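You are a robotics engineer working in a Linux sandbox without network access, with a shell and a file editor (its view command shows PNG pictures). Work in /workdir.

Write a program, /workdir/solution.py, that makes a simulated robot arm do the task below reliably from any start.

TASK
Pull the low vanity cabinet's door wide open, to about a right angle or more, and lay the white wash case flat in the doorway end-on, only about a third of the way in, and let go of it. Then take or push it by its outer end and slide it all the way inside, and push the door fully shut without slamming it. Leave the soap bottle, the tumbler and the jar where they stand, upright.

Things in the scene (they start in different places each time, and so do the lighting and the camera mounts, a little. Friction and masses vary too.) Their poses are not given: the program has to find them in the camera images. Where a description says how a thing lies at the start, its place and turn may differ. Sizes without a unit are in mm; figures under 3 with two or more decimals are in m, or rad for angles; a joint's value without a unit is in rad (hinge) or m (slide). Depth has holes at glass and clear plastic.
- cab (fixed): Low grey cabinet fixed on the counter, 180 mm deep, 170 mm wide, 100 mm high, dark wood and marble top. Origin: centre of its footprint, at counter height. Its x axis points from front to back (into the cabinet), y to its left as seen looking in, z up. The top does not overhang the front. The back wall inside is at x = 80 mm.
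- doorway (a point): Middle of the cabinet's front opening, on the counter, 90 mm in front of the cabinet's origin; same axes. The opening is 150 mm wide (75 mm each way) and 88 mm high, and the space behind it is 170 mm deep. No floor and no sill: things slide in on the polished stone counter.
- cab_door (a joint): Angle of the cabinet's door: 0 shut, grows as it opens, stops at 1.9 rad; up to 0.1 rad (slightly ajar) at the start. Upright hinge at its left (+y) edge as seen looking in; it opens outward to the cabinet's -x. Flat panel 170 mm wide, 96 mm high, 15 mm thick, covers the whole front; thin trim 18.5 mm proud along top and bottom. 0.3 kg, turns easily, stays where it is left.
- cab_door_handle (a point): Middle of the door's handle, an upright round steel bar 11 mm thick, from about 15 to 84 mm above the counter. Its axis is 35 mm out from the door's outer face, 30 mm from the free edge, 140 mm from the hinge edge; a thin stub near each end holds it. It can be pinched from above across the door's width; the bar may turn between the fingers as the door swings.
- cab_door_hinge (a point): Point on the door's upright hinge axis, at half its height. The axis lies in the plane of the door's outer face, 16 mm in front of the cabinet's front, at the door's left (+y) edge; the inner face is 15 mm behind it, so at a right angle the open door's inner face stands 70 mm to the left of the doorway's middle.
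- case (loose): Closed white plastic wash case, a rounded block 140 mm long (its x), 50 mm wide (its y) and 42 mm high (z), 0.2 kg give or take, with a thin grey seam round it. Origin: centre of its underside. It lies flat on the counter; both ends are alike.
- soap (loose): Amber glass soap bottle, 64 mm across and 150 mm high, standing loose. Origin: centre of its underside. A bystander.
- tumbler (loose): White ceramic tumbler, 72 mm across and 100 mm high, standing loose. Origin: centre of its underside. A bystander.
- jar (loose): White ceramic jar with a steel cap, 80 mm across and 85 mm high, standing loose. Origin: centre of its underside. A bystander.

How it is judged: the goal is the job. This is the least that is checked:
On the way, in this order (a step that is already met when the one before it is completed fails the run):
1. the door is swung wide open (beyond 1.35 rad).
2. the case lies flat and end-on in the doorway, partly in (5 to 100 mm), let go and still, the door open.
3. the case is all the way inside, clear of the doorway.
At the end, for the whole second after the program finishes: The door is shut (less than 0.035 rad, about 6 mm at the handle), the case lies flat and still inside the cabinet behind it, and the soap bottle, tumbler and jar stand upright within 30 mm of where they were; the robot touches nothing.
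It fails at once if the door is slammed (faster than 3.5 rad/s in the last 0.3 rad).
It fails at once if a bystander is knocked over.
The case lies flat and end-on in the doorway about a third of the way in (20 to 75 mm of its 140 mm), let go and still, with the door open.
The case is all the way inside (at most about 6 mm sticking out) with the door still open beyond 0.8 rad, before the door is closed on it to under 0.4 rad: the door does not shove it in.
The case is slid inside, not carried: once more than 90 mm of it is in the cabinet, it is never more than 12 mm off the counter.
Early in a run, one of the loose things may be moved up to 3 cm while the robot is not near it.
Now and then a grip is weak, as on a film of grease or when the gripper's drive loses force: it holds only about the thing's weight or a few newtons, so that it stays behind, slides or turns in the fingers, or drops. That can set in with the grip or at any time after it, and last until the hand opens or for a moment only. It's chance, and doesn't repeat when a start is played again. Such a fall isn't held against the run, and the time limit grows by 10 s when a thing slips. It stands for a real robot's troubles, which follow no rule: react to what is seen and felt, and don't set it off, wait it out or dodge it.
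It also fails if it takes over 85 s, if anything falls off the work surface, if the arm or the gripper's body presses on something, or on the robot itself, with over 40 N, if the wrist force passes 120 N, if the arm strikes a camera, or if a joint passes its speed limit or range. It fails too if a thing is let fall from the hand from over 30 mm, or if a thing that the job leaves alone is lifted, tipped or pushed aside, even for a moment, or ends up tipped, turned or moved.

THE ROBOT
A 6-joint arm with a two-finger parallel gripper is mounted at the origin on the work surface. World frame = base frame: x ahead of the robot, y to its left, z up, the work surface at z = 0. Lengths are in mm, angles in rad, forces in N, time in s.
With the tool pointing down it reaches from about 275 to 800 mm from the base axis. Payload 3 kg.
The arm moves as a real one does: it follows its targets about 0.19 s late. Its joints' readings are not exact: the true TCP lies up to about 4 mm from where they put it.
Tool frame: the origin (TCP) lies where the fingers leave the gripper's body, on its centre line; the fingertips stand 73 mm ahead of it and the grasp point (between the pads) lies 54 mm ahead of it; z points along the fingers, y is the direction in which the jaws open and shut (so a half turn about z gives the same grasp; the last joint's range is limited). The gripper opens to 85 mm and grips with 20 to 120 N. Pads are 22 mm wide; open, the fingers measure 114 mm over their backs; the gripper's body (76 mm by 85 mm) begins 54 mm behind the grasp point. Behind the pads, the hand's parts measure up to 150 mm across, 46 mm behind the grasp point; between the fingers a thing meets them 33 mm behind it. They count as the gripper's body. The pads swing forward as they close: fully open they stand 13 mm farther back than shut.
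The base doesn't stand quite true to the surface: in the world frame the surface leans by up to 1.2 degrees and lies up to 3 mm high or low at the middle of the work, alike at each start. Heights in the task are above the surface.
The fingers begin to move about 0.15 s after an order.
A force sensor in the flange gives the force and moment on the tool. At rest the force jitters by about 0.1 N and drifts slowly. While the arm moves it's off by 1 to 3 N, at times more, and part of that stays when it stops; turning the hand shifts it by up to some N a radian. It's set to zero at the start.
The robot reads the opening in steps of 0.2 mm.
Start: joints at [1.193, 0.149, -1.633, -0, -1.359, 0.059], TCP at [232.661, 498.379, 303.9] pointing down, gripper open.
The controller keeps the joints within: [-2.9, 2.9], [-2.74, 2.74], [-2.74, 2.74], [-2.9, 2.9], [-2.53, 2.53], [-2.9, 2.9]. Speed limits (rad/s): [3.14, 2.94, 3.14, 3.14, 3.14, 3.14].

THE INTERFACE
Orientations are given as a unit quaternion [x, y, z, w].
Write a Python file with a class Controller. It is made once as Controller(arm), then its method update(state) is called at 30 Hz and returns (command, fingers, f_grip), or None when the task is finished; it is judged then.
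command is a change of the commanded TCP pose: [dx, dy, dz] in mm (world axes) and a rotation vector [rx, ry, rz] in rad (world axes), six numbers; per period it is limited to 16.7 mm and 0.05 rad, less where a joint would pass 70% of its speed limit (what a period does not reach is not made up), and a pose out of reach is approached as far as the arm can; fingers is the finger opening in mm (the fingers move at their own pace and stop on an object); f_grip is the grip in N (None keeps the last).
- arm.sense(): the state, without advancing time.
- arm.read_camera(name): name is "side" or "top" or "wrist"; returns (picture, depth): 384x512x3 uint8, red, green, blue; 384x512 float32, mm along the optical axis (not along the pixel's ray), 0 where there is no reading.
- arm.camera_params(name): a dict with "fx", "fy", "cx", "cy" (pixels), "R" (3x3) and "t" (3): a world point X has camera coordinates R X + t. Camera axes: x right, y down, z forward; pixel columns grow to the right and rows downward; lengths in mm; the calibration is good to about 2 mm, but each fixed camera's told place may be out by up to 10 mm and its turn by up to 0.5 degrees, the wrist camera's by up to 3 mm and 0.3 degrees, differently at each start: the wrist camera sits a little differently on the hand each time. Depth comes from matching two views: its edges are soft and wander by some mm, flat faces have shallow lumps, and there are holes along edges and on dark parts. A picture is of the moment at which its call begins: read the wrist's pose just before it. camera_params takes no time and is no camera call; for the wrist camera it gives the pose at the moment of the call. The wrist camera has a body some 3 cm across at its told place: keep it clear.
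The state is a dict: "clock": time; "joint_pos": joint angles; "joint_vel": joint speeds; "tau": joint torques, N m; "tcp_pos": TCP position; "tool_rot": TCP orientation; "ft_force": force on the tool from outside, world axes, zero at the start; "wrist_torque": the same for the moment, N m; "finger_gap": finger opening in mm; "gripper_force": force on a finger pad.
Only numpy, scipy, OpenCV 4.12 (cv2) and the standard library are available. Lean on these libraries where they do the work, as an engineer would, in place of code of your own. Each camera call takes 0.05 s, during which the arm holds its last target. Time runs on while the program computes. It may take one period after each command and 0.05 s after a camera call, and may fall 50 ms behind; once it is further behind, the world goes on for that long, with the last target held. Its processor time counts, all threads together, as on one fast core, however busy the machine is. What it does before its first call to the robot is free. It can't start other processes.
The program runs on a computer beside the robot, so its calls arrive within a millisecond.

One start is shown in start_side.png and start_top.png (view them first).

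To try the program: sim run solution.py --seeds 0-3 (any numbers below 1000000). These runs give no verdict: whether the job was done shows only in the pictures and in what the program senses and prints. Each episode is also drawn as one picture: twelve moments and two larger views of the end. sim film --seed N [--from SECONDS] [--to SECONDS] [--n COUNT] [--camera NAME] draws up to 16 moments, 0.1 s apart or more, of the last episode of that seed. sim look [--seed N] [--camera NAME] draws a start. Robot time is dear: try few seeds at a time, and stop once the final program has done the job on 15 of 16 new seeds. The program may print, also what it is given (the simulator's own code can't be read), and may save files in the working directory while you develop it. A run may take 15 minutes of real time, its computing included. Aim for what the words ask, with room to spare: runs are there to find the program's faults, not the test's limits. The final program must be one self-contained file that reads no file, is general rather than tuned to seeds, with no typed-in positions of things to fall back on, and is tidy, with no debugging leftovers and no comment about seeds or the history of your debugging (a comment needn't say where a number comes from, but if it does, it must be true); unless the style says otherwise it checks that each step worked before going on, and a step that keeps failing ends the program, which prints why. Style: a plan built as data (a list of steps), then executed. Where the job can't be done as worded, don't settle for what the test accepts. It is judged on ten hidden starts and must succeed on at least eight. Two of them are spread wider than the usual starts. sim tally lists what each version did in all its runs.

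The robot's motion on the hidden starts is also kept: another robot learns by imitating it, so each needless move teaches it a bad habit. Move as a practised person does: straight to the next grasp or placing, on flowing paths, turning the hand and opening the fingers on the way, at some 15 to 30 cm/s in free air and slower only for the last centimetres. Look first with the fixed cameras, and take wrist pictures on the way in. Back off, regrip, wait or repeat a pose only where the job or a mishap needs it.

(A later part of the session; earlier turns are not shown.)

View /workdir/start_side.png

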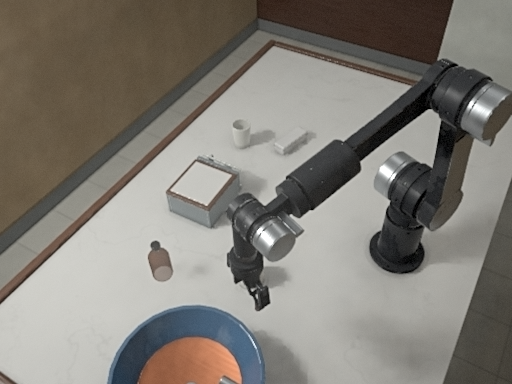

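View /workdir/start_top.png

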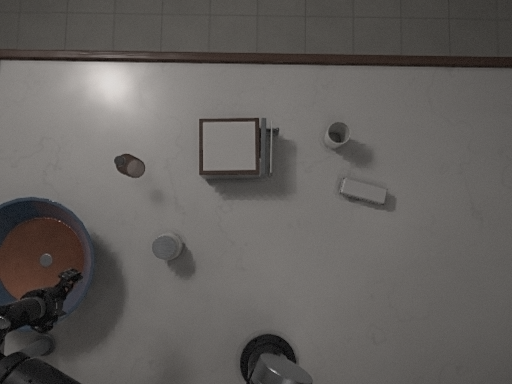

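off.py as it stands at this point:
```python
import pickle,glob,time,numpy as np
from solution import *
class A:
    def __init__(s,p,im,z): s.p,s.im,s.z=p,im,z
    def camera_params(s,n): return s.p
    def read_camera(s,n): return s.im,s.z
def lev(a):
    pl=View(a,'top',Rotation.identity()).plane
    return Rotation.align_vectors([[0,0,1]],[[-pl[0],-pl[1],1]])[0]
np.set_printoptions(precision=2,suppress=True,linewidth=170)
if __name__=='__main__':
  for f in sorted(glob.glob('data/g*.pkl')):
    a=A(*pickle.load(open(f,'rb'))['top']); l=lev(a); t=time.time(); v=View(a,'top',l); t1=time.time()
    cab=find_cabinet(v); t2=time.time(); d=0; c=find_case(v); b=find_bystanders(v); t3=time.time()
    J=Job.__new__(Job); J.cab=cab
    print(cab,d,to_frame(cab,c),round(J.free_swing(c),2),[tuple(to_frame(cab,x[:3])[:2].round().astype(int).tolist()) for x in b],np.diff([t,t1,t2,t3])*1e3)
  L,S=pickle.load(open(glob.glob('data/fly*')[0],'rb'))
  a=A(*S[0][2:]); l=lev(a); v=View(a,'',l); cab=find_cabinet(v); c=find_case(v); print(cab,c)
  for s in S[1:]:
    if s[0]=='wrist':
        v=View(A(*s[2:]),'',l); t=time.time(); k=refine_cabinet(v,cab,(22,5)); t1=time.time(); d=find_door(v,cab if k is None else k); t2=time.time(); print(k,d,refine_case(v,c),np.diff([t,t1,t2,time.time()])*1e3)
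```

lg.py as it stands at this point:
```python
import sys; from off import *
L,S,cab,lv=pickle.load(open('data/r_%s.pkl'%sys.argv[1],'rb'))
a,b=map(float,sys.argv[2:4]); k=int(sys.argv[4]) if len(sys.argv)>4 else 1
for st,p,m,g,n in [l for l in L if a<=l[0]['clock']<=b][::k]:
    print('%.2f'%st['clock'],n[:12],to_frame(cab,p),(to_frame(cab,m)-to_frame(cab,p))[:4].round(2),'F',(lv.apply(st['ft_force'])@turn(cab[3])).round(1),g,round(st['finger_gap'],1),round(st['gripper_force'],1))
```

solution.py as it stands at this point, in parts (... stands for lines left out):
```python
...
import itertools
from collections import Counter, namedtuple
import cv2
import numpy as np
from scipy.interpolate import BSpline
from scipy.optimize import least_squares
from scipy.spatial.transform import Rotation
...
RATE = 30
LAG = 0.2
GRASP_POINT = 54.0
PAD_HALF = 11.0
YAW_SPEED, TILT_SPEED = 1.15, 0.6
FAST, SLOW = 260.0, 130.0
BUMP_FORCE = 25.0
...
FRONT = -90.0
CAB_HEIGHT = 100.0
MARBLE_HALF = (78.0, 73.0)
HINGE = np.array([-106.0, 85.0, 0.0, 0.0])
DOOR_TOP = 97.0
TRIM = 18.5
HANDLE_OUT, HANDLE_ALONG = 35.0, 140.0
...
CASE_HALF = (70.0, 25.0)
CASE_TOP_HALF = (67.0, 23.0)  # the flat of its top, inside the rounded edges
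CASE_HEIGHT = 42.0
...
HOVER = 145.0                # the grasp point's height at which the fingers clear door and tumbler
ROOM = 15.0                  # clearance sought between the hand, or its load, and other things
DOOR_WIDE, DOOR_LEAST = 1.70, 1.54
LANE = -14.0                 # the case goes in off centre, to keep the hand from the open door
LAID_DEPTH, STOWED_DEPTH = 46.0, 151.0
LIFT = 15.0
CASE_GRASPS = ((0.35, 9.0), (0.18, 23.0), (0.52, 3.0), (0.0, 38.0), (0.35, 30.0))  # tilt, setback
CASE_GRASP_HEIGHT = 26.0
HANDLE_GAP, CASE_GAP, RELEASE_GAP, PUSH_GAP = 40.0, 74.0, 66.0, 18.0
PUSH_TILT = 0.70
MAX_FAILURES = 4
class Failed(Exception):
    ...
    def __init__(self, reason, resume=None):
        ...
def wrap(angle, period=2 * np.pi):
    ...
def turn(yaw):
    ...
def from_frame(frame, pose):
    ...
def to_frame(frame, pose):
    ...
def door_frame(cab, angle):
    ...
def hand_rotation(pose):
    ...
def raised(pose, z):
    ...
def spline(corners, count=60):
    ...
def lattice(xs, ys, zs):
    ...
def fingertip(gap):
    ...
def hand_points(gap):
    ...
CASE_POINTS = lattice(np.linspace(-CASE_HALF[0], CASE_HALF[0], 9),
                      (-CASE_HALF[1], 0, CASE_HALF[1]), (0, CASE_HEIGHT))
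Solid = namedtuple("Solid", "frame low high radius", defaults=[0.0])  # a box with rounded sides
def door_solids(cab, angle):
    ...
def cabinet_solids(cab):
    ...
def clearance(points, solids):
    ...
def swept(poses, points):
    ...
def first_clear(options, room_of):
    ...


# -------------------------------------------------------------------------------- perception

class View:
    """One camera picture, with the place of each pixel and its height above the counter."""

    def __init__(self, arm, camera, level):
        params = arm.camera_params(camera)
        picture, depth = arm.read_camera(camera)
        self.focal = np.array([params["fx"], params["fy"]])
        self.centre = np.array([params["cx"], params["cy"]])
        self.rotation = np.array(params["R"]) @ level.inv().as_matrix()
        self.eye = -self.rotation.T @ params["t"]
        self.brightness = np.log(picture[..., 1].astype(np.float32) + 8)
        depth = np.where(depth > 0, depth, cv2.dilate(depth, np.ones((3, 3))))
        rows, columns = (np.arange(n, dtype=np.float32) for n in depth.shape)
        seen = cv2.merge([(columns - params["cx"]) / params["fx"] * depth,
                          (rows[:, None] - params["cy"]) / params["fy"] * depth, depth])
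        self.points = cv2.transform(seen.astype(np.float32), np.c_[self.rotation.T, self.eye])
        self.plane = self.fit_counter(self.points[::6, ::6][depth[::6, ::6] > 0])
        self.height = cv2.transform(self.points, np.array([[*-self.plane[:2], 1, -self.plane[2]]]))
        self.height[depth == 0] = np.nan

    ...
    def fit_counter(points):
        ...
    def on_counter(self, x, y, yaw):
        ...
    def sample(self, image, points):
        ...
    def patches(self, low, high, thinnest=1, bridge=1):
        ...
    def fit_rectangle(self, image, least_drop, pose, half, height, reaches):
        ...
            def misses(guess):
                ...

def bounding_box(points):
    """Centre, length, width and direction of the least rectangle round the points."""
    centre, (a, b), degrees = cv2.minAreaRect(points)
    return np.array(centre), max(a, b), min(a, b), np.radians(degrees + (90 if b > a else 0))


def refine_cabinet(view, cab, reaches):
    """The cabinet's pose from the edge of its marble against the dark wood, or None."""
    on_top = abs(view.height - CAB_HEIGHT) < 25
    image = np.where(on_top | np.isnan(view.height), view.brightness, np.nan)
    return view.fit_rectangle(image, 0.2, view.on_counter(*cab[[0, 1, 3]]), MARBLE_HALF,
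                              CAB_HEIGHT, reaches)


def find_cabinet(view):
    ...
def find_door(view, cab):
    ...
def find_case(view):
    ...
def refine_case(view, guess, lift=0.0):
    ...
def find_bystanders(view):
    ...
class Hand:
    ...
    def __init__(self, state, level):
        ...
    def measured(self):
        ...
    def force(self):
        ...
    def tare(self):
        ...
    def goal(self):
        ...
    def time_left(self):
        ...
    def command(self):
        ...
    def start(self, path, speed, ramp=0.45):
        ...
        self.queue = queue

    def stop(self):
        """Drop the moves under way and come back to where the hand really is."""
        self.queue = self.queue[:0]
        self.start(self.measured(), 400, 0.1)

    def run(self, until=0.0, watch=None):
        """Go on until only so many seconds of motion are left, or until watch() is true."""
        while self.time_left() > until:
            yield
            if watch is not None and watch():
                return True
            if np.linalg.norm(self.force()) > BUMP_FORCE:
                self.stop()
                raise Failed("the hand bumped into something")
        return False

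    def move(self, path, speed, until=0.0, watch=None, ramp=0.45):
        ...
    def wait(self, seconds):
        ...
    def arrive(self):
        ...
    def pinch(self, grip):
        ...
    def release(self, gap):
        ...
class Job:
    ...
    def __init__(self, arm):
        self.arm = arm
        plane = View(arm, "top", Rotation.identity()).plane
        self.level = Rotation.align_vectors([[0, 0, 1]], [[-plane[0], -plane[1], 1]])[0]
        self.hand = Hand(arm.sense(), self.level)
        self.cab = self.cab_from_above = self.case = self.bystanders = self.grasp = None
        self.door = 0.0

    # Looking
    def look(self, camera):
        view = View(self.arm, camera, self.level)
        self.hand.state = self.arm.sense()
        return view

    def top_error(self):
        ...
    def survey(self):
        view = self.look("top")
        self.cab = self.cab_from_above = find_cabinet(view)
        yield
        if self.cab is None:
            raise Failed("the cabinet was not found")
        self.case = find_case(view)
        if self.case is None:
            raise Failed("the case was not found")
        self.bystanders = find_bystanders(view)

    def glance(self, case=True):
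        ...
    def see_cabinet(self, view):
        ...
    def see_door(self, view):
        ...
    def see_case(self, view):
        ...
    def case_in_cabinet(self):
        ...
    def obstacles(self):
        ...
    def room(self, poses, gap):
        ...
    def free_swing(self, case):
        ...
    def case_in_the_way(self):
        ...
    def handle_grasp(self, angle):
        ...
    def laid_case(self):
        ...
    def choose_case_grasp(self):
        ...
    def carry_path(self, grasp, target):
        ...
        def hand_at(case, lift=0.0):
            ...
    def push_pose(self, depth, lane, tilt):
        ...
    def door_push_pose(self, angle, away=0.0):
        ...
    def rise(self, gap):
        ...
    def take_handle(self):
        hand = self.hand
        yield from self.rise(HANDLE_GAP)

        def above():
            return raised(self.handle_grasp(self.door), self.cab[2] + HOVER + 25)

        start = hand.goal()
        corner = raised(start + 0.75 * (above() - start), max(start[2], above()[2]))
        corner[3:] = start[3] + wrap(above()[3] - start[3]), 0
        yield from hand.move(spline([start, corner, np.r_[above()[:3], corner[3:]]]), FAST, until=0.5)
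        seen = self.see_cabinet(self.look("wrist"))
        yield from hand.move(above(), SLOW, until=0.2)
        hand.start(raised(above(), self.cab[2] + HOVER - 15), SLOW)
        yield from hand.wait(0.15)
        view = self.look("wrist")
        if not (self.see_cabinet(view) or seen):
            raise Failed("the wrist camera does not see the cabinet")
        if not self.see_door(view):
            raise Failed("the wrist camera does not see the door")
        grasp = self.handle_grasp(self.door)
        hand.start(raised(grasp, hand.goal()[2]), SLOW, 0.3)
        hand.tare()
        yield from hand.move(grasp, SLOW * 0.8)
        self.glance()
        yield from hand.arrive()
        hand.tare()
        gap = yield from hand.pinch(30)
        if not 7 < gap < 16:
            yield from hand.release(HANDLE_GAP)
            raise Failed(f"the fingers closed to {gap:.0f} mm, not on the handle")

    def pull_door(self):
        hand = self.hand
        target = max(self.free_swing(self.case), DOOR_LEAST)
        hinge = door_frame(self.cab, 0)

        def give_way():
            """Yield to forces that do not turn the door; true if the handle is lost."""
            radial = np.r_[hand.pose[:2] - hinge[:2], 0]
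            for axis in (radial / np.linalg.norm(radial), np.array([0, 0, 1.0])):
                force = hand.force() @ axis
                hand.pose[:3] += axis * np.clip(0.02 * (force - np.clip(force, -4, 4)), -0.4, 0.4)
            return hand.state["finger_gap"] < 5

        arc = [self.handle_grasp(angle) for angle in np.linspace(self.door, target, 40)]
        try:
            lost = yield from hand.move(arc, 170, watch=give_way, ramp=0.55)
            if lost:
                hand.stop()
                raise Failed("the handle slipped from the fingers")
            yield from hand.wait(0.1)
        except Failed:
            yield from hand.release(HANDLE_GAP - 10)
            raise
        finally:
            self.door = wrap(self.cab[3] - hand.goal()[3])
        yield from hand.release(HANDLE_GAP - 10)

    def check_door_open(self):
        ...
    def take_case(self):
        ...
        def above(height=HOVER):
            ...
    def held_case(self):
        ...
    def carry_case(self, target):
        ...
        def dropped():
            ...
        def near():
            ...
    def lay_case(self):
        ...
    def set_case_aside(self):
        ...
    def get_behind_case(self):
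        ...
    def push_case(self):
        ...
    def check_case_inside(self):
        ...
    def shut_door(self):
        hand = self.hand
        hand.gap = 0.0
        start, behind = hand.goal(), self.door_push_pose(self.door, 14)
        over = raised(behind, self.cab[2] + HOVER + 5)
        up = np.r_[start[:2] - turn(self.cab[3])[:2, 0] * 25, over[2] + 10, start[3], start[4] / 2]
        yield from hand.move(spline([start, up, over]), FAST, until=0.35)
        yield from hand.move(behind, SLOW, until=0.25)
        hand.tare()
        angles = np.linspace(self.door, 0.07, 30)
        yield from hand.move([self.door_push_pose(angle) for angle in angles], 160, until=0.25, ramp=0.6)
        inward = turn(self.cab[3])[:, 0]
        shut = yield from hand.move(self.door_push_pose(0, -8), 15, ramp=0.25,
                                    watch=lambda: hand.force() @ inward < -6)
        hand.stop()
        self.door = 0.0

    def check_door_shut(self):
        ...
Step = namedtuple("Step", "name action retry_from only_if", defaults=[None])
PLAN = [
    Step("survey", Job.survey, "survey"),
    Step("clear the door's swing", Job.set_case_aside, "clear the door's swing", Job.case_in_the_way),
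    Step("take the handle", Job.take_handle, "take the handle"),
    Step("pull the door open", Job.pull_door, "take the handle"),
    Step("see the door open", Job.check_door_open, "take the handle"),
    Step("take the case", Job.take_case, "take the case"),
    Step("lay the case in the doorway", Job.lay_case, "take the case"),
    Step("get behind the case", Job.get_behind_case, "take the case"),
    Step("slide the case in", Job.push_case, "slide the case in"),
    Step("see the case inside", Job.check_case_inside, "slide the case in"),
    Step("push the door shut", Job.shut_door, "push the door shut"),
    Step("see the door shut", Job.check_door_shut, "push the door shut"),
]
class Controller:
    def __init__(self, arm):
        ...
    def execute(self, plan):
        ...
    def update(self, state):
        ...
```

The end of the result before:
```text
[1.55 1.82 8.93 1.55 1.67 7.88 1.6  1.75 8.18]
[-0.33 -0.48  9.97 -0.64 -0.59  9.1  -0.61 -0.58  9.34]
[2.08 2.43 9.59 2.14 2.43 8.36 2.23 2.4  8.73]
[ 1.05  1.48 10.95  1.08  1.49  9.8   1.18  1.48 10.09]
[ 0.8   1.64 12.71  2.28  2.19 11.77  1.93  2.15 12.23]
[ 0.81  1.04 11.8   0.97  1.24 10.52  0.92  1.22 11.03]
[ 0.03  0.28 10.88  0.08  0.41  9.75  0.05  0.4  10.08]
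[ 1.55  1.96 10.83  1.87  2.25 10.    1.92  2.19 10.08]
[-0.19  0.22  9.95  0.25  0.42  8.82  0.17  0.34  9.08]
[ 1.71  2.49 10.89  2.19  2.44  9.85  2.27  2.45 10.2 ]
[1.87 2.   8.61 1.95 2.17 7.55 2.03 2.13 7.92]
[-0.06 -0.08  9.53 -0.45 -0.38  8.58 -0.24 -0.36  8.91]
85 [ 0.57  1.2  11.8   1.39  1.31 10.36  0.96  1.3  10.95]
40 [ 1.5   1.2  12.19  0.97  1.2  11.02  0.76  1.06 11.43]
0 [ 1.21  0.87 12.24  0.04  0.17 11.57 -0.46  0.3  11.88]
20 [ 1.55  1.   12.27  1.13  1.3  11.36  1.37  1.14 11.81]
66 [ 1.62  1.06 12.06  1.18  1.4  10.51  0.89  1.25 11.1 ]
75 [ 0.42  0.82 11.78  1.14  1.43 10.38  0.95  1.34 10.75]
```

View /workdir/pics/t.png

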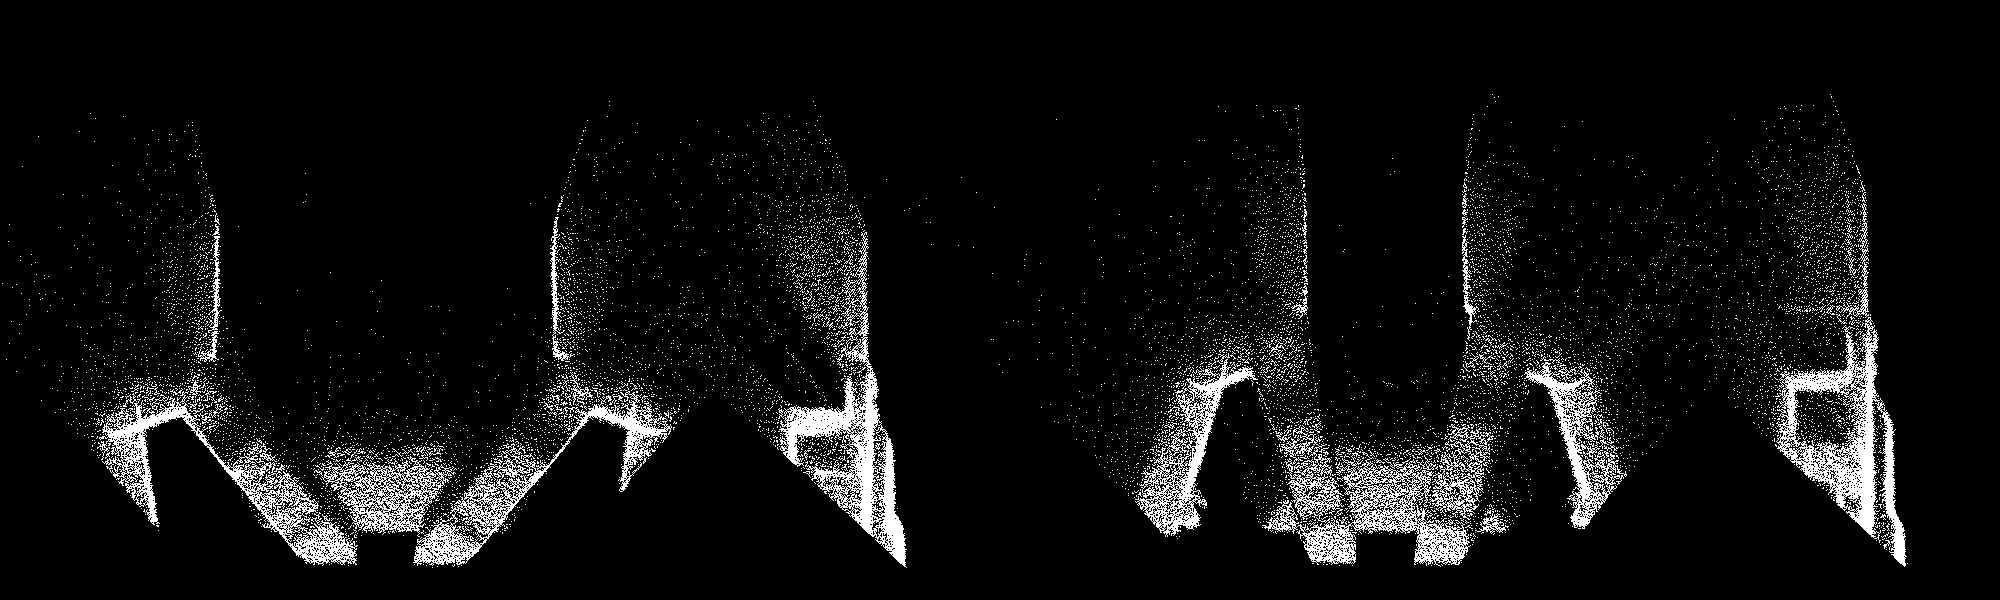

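```bash
cd /workdir; cat > ed.py <<'E'
s=open('/workdir/solution.py').read()
def R(a,b):
    global s
    assert s.count(a)==1,(s.count(a),a)
    s=s.replace(a,b)
def W(): open('/workdir/solution.py','w').write(s)
E
python3 - <<'E'
from ed import *
R("def __init__(self, arm, camera, level):","def __init__(self, arm, camera, level, correction=0.0):")
R('self.eye = -self.rotation.T @ params["t"]','self.eye = -self.rotation.T @ params["t"] + correction')
R('''def refine_cabinet(view''','''def find_jaw_middle(view, hand):
    """Where, along the jaws' axis, the wrist camera sees the middle between the open pads."""
    x, y, z = ((view.points[::2].reshape(-1, 3) - hand[:3]) @ hand_rotation(hand).as_matrix()).T
    pads = (abs(z + 15) < 12) & (abs(x - 10) < 8) & (abs(abs(y) - 47) < 12)
    left, right = y[pads & (y > 0)], y[pads & (y < 0)]
    if min(len(left), len(right)) < 30:
        return 0.0
    return (np.percentile(left, 12) + np.percentile(right, 88)) / 2


def refine_cabinet(view''')
R('''        view = View(self.arm, camera, self.level)
        self.hand.state = self.arm.sense()
        return view
''','''        self.hand.state = self.arm.sense()
        correction = hand_rotation(self.hand.measured()).apply([0, -self.jaw_middle, 0])
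        return View(self.arm, camera, self.level, correction if camera == "wrist" else 0.0)
''')
R("        self.door = 0.0\n\n    # Looking","        self.door = self.jaw_middle = 0.0\n\n    # Looking")
R('''        self.bystanders = find_bystanders(view)
''','''        self.bystanders = find_bystanders(view)
        self.jaw_middle += find_jaw_middle(self.look("wrist"), self.hand.measured())
''')
R("def run(self, until=0.0, watch=None):","def run(self, until=0.0, watch=None, limit=BUMP_FORCE):")
R("self.force()) > BUMP_FORCE:","self.force()) > limit:")
R("hand.pinch(30)","hand.pinch(20)")
R('''            for axis in (radial / np.linalg.norm(radial), np.array([0, 0, 1.0])):''','''            for axis, gain in ((radial / np.linalg.norm(radial), 0.007), (np.eye(3)[2], 0.004)):''')
R("np.clip(0.02 * (force - np.clip(force, -4, 4)), -0.4, 0.4)","gain * (force - np.clip(force, -3, 3))")
R('''            lost = yield from hand.move(arc, 170, watch=give_way, ramp=0.55)
            if lost:
''','''            hand.start(arc, 170, 0.55)
            if (yield from hand.run(watch=give_way, limit=60)):
''')
W()
E
sim run dev.py --seeds 4
```

```text
seed 4: ran (39.52 s, 0.05 s of it while the program computed)
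  peaks (forces smoothed over 0.04 s; joint_speed as a share of its limit): {'wrist_N': 43.33, 'joint_speed': 0.51}
  printed:
       0.05 refine_cabinet [569.75 187.17   1.48   1.43]
       0.05 refine_cabinet [569.74 187.17   1.48   1.43]
    0.05 survey: Fmax 0.1 gap 85.4 jv 0.00 [-374.13   42.68    0.05    0.42] [array([-380., -234.]), array([252.,  71.]), array([144., 145.])]
       2.42 refine_cabinet [572.66 187.83   2.15   1.44]
       2.90 refine_cabinet [572.81 188.56   2.11   1.45]
       2.90 find_door 0.059
    0.13 take the handle: Fmax 27.7 gap 9.9 jv 0.65
    4.40 pull the door open: Fmax 46.5 gap 25.9 jv 1.00
       7.43 find_door 1.703
    6.97 see the door open: Fmax 6.6 gap 39.9 jv 0.33
       9.45 refine_case [-373.34   24.81    0.37    0.47]
       10.00 refine_case [-374.47   24.16    0.52    0.47]
    7.43 take the case: Fmax 16.6 gap 49.4 jv 1.59 [-9.    0.   26.    0.    0.35]
       13.10 refine_case [-174.82  -11.27    8.5     0.01]
    11.53 lay the case in the doorway: Fmax 16.9 gap 60.0 jv 0.61
       15.32 refine_case [-117.29  -12.86    0.39   -0.  ]
    14.12 get behind the case: Fmax 4.1 gap 40.4 jv 0.68
    15.70 slide the case in: Fmax 5.4 gap 17.9 jv 0.19
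       17.93 refine_case None
    17.37 see the case inside: Fmax 4.2 gap 17.9 jv 0.21
    17.9 s, see the case inside: the wrist camera does not see the case
    17.93 slide the case in: Fmax 4.6 gap 17.9 jv 0.23
       20.28 refine_case [-14.51 -13.05   0.26  -0.  ]
    19.72 see the case inside: Fmax 3.6 gap 17.9 jv 0.21
    20.28 push the door shut: Fmax 4.3 gap 0.0 jv 0.63
       26.40 refine_cabinet [572.74 188.89   1.84   1.44]
       26.40 find_door 0.1
    25.07 see the door shut: Fmax 2.7 gap 0.0 jv 0.21
    26.4 s, see the door shut: the door is still open 0.10 rad
    26.40 push the door shut: Fmax 2.5 gap 0.0 jv 0.24
       30.32 refine_cabinet [573.13 189.13   1.87   1.44]
       30.32 find_door 0.094
    28.98 see the door shut: Fmax 2.6 gap 0.0 jv 0.21
    30.3 s, see the door shut: the door is still open 0.09 rad
    30.32 push the door shut: Fmax 2.7 gap 0.0 jv 0.23
       34.23 refine_cabinet [572.79 189.25   1.82   1.44]
       34.23 find_door 0.097
    32.90 see the door shut: Fmax 2.6 gap 0.0 jv 0.21
    34.2 s, see the door shut: the door is still open 0.10 rad
    34.23 push the door shut: Fmax 2.6 gap 0.0 jv 0.23
       38.12 refine_cabinet [573.24 189.12   1.83   1.43]
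       38.12 find_door 0.089
    36.78 see the door shut: Fmax 2.6 gap 0.0 jv 0.21
    38.1 s, see the door shut: the door is still open 0.09 rad
    Giving up: 'see the door shut' failed 4 times.
    /workdir/data/r_3825.pkl
seed 4 drawn, picture: /workdir/pics/film_15_4.png
1 run
```

View /workdir/pics/film_15_4.png

```bash
cd /workdir; python3 lg.py 3825 4.1 7.2 2; echo;  python3 lg.py 3825 10.9 14.3 3; echo; python3 lg.py 3825 22 25.3 4
cat > sh.py <<'E'
import sys; from off import *
L,S,cab,lv=pickle.load(open('data/r_%s.pkl'%sys.argv[1],'rb'))
T=[]
for n,t,p,im,z in S:
    if float(sys.argv[2])<=t<=float(sys.argv[3]) and (n=='wrist' or len(sys.argv)>4):
        v=View(A(p,im,z),n,lv); h=cv2.applyColorMap(np.clip(np.nan_to_num(v.height)*2+10,0,255).astype(np.uint8),cv2.COLORMAP_TURBO); h[z==0]=0
        a=np.vstack([im[...,::-1],h]).copy(); cv2.putText(a,'%.2f'%t,(5,20),0,.7,(0,255,255),2); T.append(a)
T=T[:8]
while len(T)%4:T.append(T[0]*0)
cv2.imwrite('pics/s.png',np.vstack([np.hstack(T[i:i+4]) for i in range(0,len(T),4)]))
E
python3 sh.py 3825 7 27
```

View /workdir/pics/s.png

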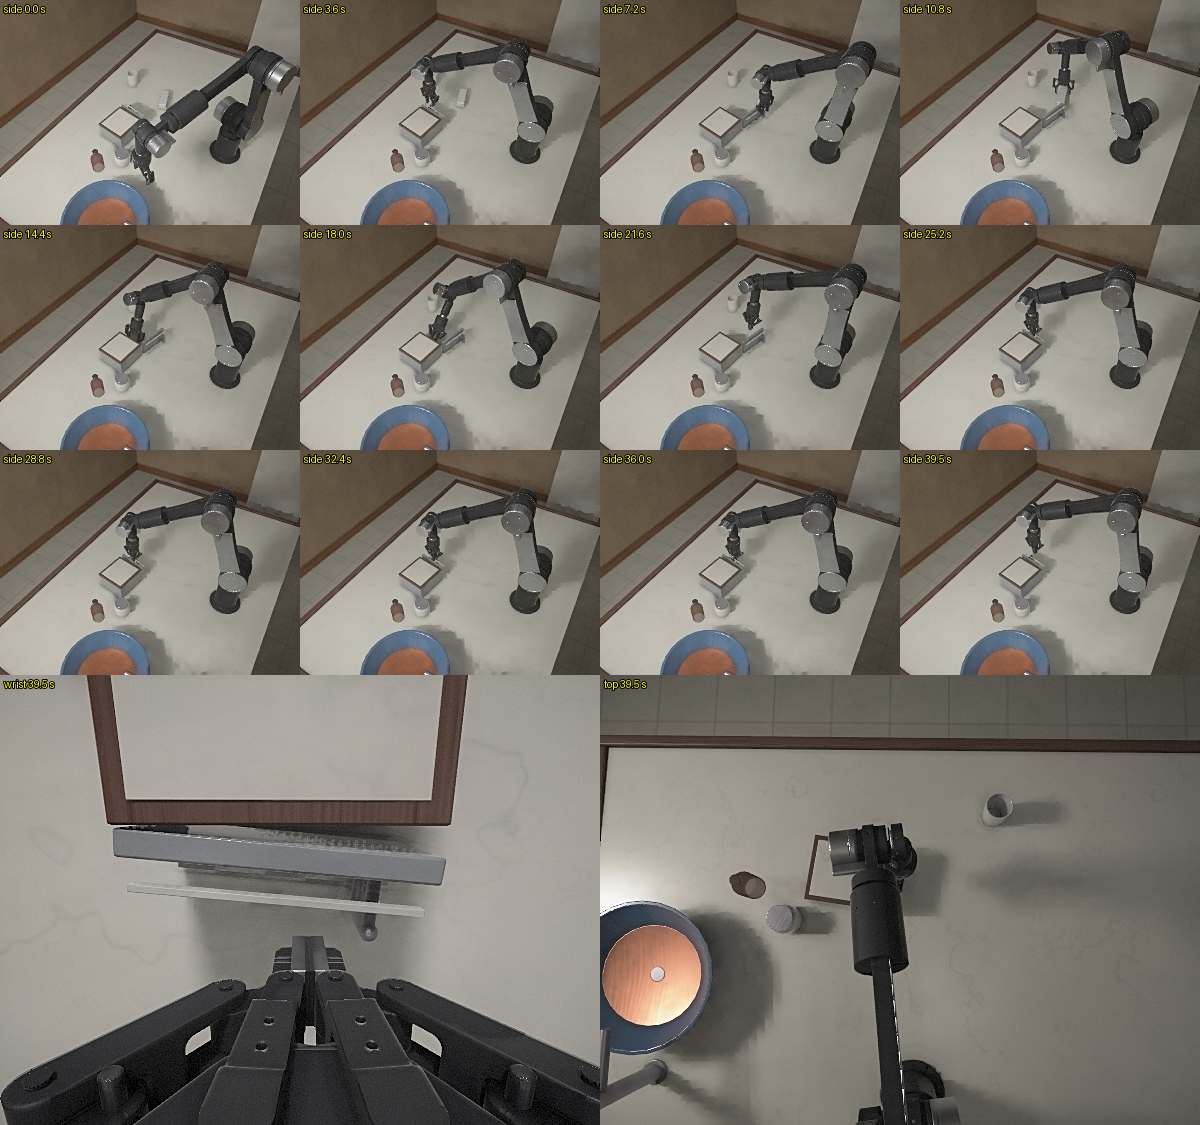

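```text
4.10 take the han [-151.17  -53.89   78.28   -0.05   -0.  ] [ 0.26 -0.19  1.1   0.  ] F [-0.2 -1.2  0.2] 0.0 39.9 0.0
4.17 take the han [-151.17  -53.89   78.28   -0.05   -0.  ] [ 0.27 -0.26  1.03  0.  ] F [-0.6 -1.3  0.5] 0.0 34.1 0.0
4.23 take the han [-151.17  -53.89   78.28   -0.05   -0.  ] [ 0.27 -0.26  0.97  0.  ] F [-0.3 -1.4  0.5] 0.0 24.2 0.0
4.30 take the han [-151.17  -53.89   78.28   -0.05   -0.  ] [ 0.26 -0.23  0.89  0.  ] F [-0.4 -1.3  0.2] 0.0 14.3 0.0
4.37 take the han [-151.17  -53.89   78.28   -0.05   -0.  ] [ 0.14  0.55  0.64 -0.  ] F [ 3.9 15.9 22.4] 0.0 9.9 27.4
4.43 pull the doo [-151.44  -53.7    78.36   -0.05    0.  ] [0.51 0.35 0.6  0.  ] F [ 4.7 14.8 20.9] 0.0 9.9 27.1
4.50 pull the doo [-152.53  -53.12   78.5    -0.06    0.  ] [ 1.63 -0.24  0.47  0.01] F [ 5.2 14.6 20.2] 0.0 9.9 27.0
4.57 pull the doo [-154.92  -52.11   78.64   -0.08    0.  ] [ 4.   -1.25  0.33  0.03] F [ 5.3 14.9 20.4] 0.0 9.9 27.0
4.63 pull the doo [-158.83  -50.49   78.79   -0.11    0.  ] [ 7.88 -2.83  0.14  0.05] F [ 4.9 12.5 23.6] 0.0 9.9 27.3
4.70 pull the doo [-164.28  -48.14   79.04   -0.15    0.  ] [12.72 -4.98 -0.3   0.09] F [ 4.2 11.3 39.3] 0.0 9.9 28.9
4.77 pull the doo [-171.    -44.88   79.36   -0.2     0.  ] [17.54 -7.64 -0.65  0.12] F [ 4.2 11.6 41.9] 0.0 9.9 29.2
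4.83 pull the doo [-178.61  -40.83   79.64   -0.26    0.  ] [ 21.43 -10.26  -0.84   0.15] F [ 3.1  3.5 35.9] 0.0 9.9 28.4
4.90 pull the doo [-186.46  -35.96   79.9    -0.32    0.  ] [ 24.1  -13.1   -1.09   0.18] F [ 3.2  2.5 34.3] 0.0 9.9 28.3
4.97 pull the doo [-194.09  -30.6    80.13   -0.39    0.  ] [ 25.39 -15.64  -1.29   0.19] F [ 2.7  3.  31.3] 0.0 9.9 28.0
5.03 pull the doo [-201.33  -24.74   80.34   -0.45    0.  ] [ 25.45 -17.84  -1.48   0.2 ] F [ 2.4  1.  29. ] 0.0 9.9 27.8
5.10 pull the doo [-208.22  -18.46   80.53   -0.51    0.  ] [ 24.6  -19.62  -1.65   0.21] F [ 3.5  0.5 26.3] 0.0 9.9 27.5
5.17 pull the doo [-214.66  -11.73   80.71   -0.58    0.  ] [ 23.28 -21.14  -1.81   0.21] F [ 2.5 -1.  24.5] 0.0 9.9 27.4
5.23 pull the doo [-220.68   -4.62   80.87   -0.64    0.  ] [ 21.93 -22.57  -1.96   0.21] F [ 0.8 -1.5 21.9] 0.0 9.9 27.2
5.30 pull the doo [-226.22    2.88   81.03   -0.71    0.  ] [ 20.43 -23.89  -2.1    0.21] F [ 1.8 -1.4 21.5] 0.0 9.9 27.0
5.37 pull the doo [-231.27   10.7    81.17   -0.77    0.  ] [ 18.83 -25.07  -2.23   0.21] F [ 1.3 -0.4 20. ] 0.0 9.9 26.8
5.43 pull the doo [-235.81   18.85   81.29   -0.84    0.  ] [ 17.15 -26.13  -2.35   0.21] F [ 0.7 -1.1 17.8] 0.0 9.9 26.7
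5.50 pull the doo [-239.81   27.26   81.4    -0.9     0.  ] [ 15.4  -27.06  -2.46   0.21] F [-0.3 -2.3 17. ] 0.0 9.9 26.5
5.57 pull the doo [-243.27   35.91   81.51   -0.96    0.  ] [ 13.6  -27.87  -2.56   0.21] F [ 0.6 -2.7 16. ] 0.0 9.9 26.4
5.63 pull the doo [-246.15   44.77   81.6    -1.03    0.  ] [ 11.74 -28.54  -2.66   0.21] F [-0.1 -3.1 14.6] 0.0 9.9 26.3
5.70 pull the doo [-248.47   53.8    81.69   -1.09    0.  ] [  9.86 -29.08  -2.75   0.21] F [-0.8 -2.9 14.4] 0.0 9.9 26.1
5.77 pull the doo [-250.19   62.95   81.78   -1.16    0.  ] [  7.88 -29.39  -2.85   0.21] F [ 0.3 -1.4 12.9] 0.0 9.9 26.1
5.83 pull the doo [-251.34   72.2    81.85   -1.22    0.  ] [  5.98 -29.67  -2.92   0.21] F [-0.1 -1.5 11.4] 0.0 9.9 25.9
5.90 pull the doo [-251.86   81.5    81.91   -1.29    0.  ] [  4.04 -29.85  -2.98   0.21] F [ 0.6 -0.3 10.2] 0.0 9.9 25.8
5.97 pull the doo [-251.83   90.82   81.95   -1.35    0.  ] [  2.14 -29.87  -3.04   0.21] F [ 1.1 -1.7  8. ] 0.0 9.9 25.7
6.03 pull the doo [-251.14  100.11   81.99   -1.42    0.  ] [  0.19 -29.77  -3.08   0.21] F [ 2.  -1.5  7.1] 0.0 9.9 25.6
6.10 pull the doo [-249.82  109.26   82.02   -1.48    0.  ] [ -1.94 -29.51  -3.13   0.21] F [15.3  0.1  6.6] 0.0 9.9 25.5
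6.17 pull the doo [-247.68  117.62   82.02   -1.54    0.  ] [ -4.45 -28.88  -3.14   0.2 ] F [39.7 -1.5  1.9] 0.0 9.9 26.0
6.23 pull the doo [-245.37  124.74   82.02   -1.59    0.  ] [ -6.23 -27.21  -3.12   0.19] F [37.  -3.4 -0.2] 0.0 9.9 25.5
6.30 pull the doo [-243.19  130.28   82.02   -1.63    0.  ] [ -7.35 -24.01  -3.11   0.16] F [34.7 -4.1 -2.7] 0.0 9.9 25.1
6.37 pull the doo [-241.42  134.14   82.01   -1.66    0.  ] [ -7.6  -19.68  -3.09   0.14] F [31.8 -5.1 -5.1] 0.0 9.9 24.7
6.43 pull the doo [-240.18  136.43   81.98   -1.68    0.  ] [ -7.11 -14.8   -3.05   0.1 ] F [28.4 -5.7 -8.3] 0.0 9.9 24.4
6.50 pull the doo [-239.45  137.45   81.93   -1.69    0.  ] [ -6.14 -10.02  -3.01   0.07] F [25.8 -6.5 -8.1] 0.0 9.9 24.2
6.57 pull the doo [-239.07  137.63   81.9    -1.69    0.  ] [-5.09 -5.94 -2.98  0.04] F [22.9 -6.2 -7.4] 0.0 9.9 24.2
6.63 pull the doo [-238.95  137.59   81.88   -1.69    0.  ] [-4.17 -3.09 -2.98  0.02] F [17.9 -5.5 -6.7] 0.0 9.9 24.2
6.70 pull the doo [-238.95  137.59   81.88   -1.69    0.  ] [-3.54 -1.52 -3.    0.01] F [14.8 -4.9 -5.6] 30.0 9.9 24.3
6.77 pull the doo [-238.95  137.59   81.88   -1.69    0.  ] [-3.22 -0.79 -3.02 -0.  ] F [13.1 -4.1 -3.6] 30.0 9.9 24.5
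6.83 pull the doo [-238.95  137.59   81.88   -1.69    0.  ] [-3.1  -0.51 -3.03 -0.01] F [12.5 -3.8 -2.6] 30.0 9.9 24.5
6.90 pull the doo [-238.95  137.59   81.88   -1.69    0.  ] [-3.17 -0.27 -3.09 -0.01] F [ 6.5 -1.3 -0. ] 30.0 16.0 0.0
6.97 see the door [-238.95  137.59   82.05   -1.69    0.  ] [-3.09 -0.24 -3.01 -0.01] F [ 5.5 -1.4 -0.2] 40.0 25.9 0.0
7.03 see the door [-238.95  137.59   83.5    -1.69    0.  ] [-2.67 -0.56 -3.7  -0.01] F [ 5.5 -0.6  0. ] 40.0 30.0 0.0
7.10 see the door [-238.95  137.59   87.28   -1.69    0.  ] [-2.02 -0.89 -6.58 -0.  ] F [ 5.4 -0.7  0.3] 40.0 30.0 0.0
7.17 see the door [-238.95  137.59   93.95   -1.69    0.  ] [ -1.41  -0.41 -12.24  -0.  ] F [ 5.6 -0.9 -0.2] 40.0 35.8 0.0

10.92 take the cas [-383.29   16.22   27.8     0.48    0.35] [-0.21  0.05 14.84  0.  ] F [-0.9 -3.6 -1.8] 74.0 74.1 0.0
11.02 take the cas [-383.29   16.22   26.81    0.48    0.35] [-0.09  0.23  7.46  0.  ] F [-1.4 -3.9 -0.9] 74.0 74.1 0.0
11.17 take the cas [-383.29   16.22   26.81    0.48    0.35] [0.03 0.2  1.73 0.  ] F [-1.4 -3.5 -0.8] 0.0 74.1 0.0
11.27 take the cas [-383.29   16.22   26.81    0.48    0.35] [ 0.03 -0.04  1.06  0.  ] F [-1.2 -3.6 -0.7] 0.0 74.1 0.0
11.37 take the cas [-383.29   16.22   26.81    0.48    0.35] [ 0.01 -0.21  1.    0.  ] F [-1.1 -3.1 -0.6] 0.0 63.6 0.0
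11.47 take the cas [-383.29   16.22   26.81    0.48    0.35] [-0.04 -0.33  1.19  0.  ] F [ 0.9  4.1 10.5] 0.0 49.4 51.4
11.57 lay the case [-383.18   16.2    27.21    0.48    0.35] [-0.16 -0.4   0.75  0.  ] F [-3.2 -4.5 15.8] 0.0 49.4 56.0
11.67 lay the case [-381.95   15.99   29.96    0.48    0.35] [-1.39 -0.19 -2.    0.  ] F [-2.6 -4.6 15.8] 0.0 49.4 56.0
11.77 lay the case [-375.71   14.92   34.      0.46    0.35] [-7.63  0.88 -6.04  0.02] F [-3.  -4.5 16. ] 0.0 49.4 56.0
11.87 lay the case [-363.71   12.87   37.25    0.43    0.35] [-19.25   2.87  -9.25   0.04] F [-3.2 -4.1  6.4] 0.0 49.4 55.1
11.97 lay the case [-347.45   10.11   39.47    0.39    0.35] [-31.54   7.16 -10.78   0.06] F [-2.6 -3.1 -4. ] 0.0 49.4 53.7
12.07 lay the case [-329.29    7.03   40.74    0.35    0.35] [-38.77   9.47  -9.02   0.08] F [-1.9 -3.2 -4.4] 0.0 49.4 53.8
12.17 lay the case [-310.99    3.94   41.35    0.3     0.35] [-42.28   9.35  -6.9    0.09] F [-1.8 -3.  -3.2] 0.0 49.4 53.8
12.27 lay the case [-292.68    0.85   41.53    0.26    0.35] [-43.43   9.3   -5.46   0.09] F [-1.1 -3.3 -4.5] 0.0 49.4 53.7
12.37 lay the case [-274.36   -2.2    41.51    0.21    0.35] [-43.81   9.19  -4.64   0.09] F [-2.3 -3.9 -3.1] 0.0 49.4 53.7
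12.47 lay the case [-256.01   -5.17   41.46    0.17    0.35] [-44.01   8.95  -4.27   0.09] F [-1.9 -2.4 -3.6] 0.0 49.4 53.7
12.57 lay the case [-237.63   -8.01   41.41    0.13    0.35] [-44.19   8.62  -4.16   0.09] F [-1.7 -1.7 -4.1] 0.0 49.4 53.7
12.67 lay the case [-219.2   -10.69   41.37    0.09    0.35] [-44.39   8.2   -4.15   0.08] F [-1.  -2.7 -3.7] 0.0 49.4 53.7
12.77 lay the case [-200.72  -13.11   41.33    0.05    0.35] [-44.61   7.61  -4.15   0.08] F [-1.  -2.5 -3.7] 0.0 49.4 53.7
12.87 lay the case [-182.14  -15.02   41.29    0.02    0.35] [-44.87   6.68  -4.17   0.07] F [-0.5 -1.6 -4.4] 0.0 49.4 53.7
12.97 lay the case [-163.57  -15.44   41.12    0.01    0.35] [-45.07   4.53  -4.03   0.04] F [-1.4 -1.9 -3.5] 0.0 49.4 53.7
13.07 lay the case [-146.89  -15.25   39.65    0.01    0.35] [-43.3    2.38  -2.59   0.01] F [-0.7 -1.6 -3.6] 0.0 49.4 53.7
13.22 lay the case [-134.32  -15.12   37.96    0.01    0.35] [-29.63   1.15  -1.28  -0.  ] F [ 0.  -1.8 -4.6] 0.0 49.4 53.7
13.32 lay the case [-126.77  -15.03   36.83    0.01    0.35] [-24.2    0.81  -0.12  -0.  ] F [-0.5 -1.  -2.9] 0.0 49.4 53.7
13.42 lay the case [-123.67  -15.     35.24    0.01    0.35] [-15.34   0.74   1.56  -0.  ] F [ 0.2 -1.1 -4. ] 0.0 49.4 53.7
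13.52 lay the case [-123.21  -14.99   32.41    0.01    0.35] [-6.88  0.91  4.46  0.  ] F [-0.9 -1.6 -3.8] 0.0 49.4 53.7
13.62 lay the case [-123.2   -14.99   29.68    0.01    0.35] [-2.17  0.52  7.23  0.  ] F [-0.4 -1.3 -4. ] 0.0 49.4 53.7
13.72 lay the case [-123.2   -14.99   28.61    0.01    0.35] [-0.48 -0.04  6.99  0.  ] F [-0.6 -1.4 -3.7] 0.0 49.4 53.8
13.82 lay the case [-123.2   -14.99   28.55    0.01    0.35] [-0.18  0.33  3.66 -0.  ] F [-1.3 -2.2 -4.3] 0.0 49.4 53.8
13.92 lay the case [-123.2   -14.99   28.55    0.01    0.35] [-0.18  0.85  1.17 -0.  ] F [-0.8 -1.9 -3.9] 66.0 49.4 53.8
14.02 lay the case [-123.2   -14.99   28.55    0.01    0.35] [-0.15  1.07  0.22 -0.  ] F [-0.9 -2.  -3.3] 66.0 49.4 53.8
14.12 get behind t [-123.32  -15.     28.55    0.01    0.35] [ 0.08  1.07  0.11 -0.  ] F [-1.  -2.1 -0.6] 66.0 60.0 0.0
14.22 get behind t [-125.37  -15.02   28.59    0.01    0.36] [ 2.18  1.08  0.07 -0.  ] F [-0.9 -1.5 -1. ] 66.0 66.1 0.0

22.00 push the doo [-198.82  145.16  129.47    0.01    0.  ] [ -1.77 -13.68  22.46  -0.01] F [ 0.3 -1.8  0.7] 0.0 0.0 0.0
22.13 push the doo [-198.82  145.16  113.1     0.01    0.  ] [-1.97 -4.46 28.7  -0.01] F [-0.4 -0.8  0.3] 0.0 0.0 0.0
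22.27 push the doo [-198.82  145.16   99.78    0.01    0.  ] [-0.67 -3.15 27.83 -0.  ] F [ 0.2 -2.6 -0.3] 0.0 0.0 0.0
22.40 push the doo [-198.99  143.78   93.29    0.01    0.  ] [-0.09  0.1  16.82 -0.  ] F [-0.1 -2.4  0.8] 0.0 0.0 0.0
22.53 push the doo [-199.75  137.5    92.28    0.01    0.  ] [ 0.82  6.94  6.13 -0.  ] F [ 0.2 -1.7 -0.5] 0.0 0.0 0.0
22.67 push the doo [-203.35  125.17   92.28    0.01    0.  ] [ 4.54 18.92 -0.37 -0.  ] F [-0.2 -1.  -0.4] 0.0 0.0 0.0
22.80 push the doo [-209.08  107.48   92.28    0.01    0.  ] [10.29 28.41 -1.5   0.01] F [0.2 0.  0.7] 0.0 0.0 0.0
22.93 push the doo [-211.62   86.8    92.28    0.01    0.  ] [ 8.15 31.9   0.26  0.  ] F [-0.8 -1.2 -0.4] 0.0 0.0 0.0
23.07 push the doo [-209.87   65.97   92.28    0.01    0.  ] [ 1.91 33.48  0.31  0.  ] F [0.3 0.1 0.3] 0.0 -0.0 0.8
23.20 push the doo [-203.95   45.92   92.28    0.01    0.  ] [-4.73 32.26  0.11  0.  ] F [1.  0.3 0.2] 0.0 -0.0 0.6
23.33 push the doo [-194.08   27.5    92.28    0.01    0.  ] [-11.44  29.2    0.01   0.  ] F [-0.2 -0.4 -0.6] 0.0 -0.0 0.5
23.47 push the doo [-180.67   11.46   92.28    0.01    0.  ] [-20.73  25.64  -0.14  -0.  ] F [-0.6  0.3 -0.1] 0.0 -0.0 0.5
23.60 push the doo [-165.48   -0.8    92.28    0.01    0.  ] [-26.69  20.11  -0.31  -0.01] F [-0.7 -0.1 -0.9] 0.0 -0.0 0.4
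23.73 push the doo [-152.72   -7.92   92.28    0.01    0.  ] [-25.9   12.5   -0.49  -0.01] F [-1.4 -1.2  1.3] 0.0 -0.0 0.4
23.87 push the doo [-145.28  -11.04   92.28    0.01    0.  ] [-19.05   5.93  -0.61  -0.01] F [-0.8 -1.3  0.3] 0.0 -0.0 0.4
24.00 push the doo [-141.78  -12.06   92.28    0.01    0.  ] [-10.36   2.2   -0.23  -0.  ] F [-0.8 -1.4 -0. ] 0.0 0.0 0.3
24.13 push the doo [-139.75  -12.37   92.28    0.01    0.  ] [-5.15  0.7   0.23  0.  ] F [-1.2 -1.8 -0.2] 0.0 0.0 0.2
24.27 push the doo [-137.79  -12.65   92.28    0.01    0.  ] [-3.51  0.38  0.52  0.  ] F [-1.1 -1.7 -0.3] 0.0 0.0 0.2
24.40 push the doo [-135.82  -12.93   92.28    0.01    0.  ] [-3.21  0.33  0.64  0.  ] F [-0.7 -1.7 -0.2] 0.0 0.0 0.2
24.53 push the doo [-133.86  -13.21   92.28    0.01    0.  ] [-3.15  0.27  0.66  0.  ] F [-1.  -1.5 -0.2] 0.0 0.0 0.2
24.67 push the doo [-131.89  -13.49   92.28    0.01    0.  ] [-3.12  0.26  0.65  0.  ] F [-0.5 -1.8  0.2] 0.0 0.0 0.2
24.80 push the doo [-129.93  -13.77   92.28    0.01    0.  ] [-3.11  0.28  0.63  0.  ] F [-0.7 -2.1  0.4] 0.0 0.0 0.2
24.93 push the doo [-128.3   -14.     92.28    0.01    0.  ] [-2.76  0.25  0.62  0.  ] F [-1.3 -1.4  0.2] 0.0 0.0 0.2
25.07 see the door [-128.52  -14.03   92.45    0.01    0.  ] [-0.71  0.06  0.42  0.  ] F [-0.9 -1.5  0.1] 0.0 0.0 0.2
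25.20 see the door [-134.7   -14.05   92.7     0.01    0.  ] [ 6.34 -0.01  0.14  0.  ] F [-0.6 -1.7 -0.1] 0.0 0.0 0.0
```

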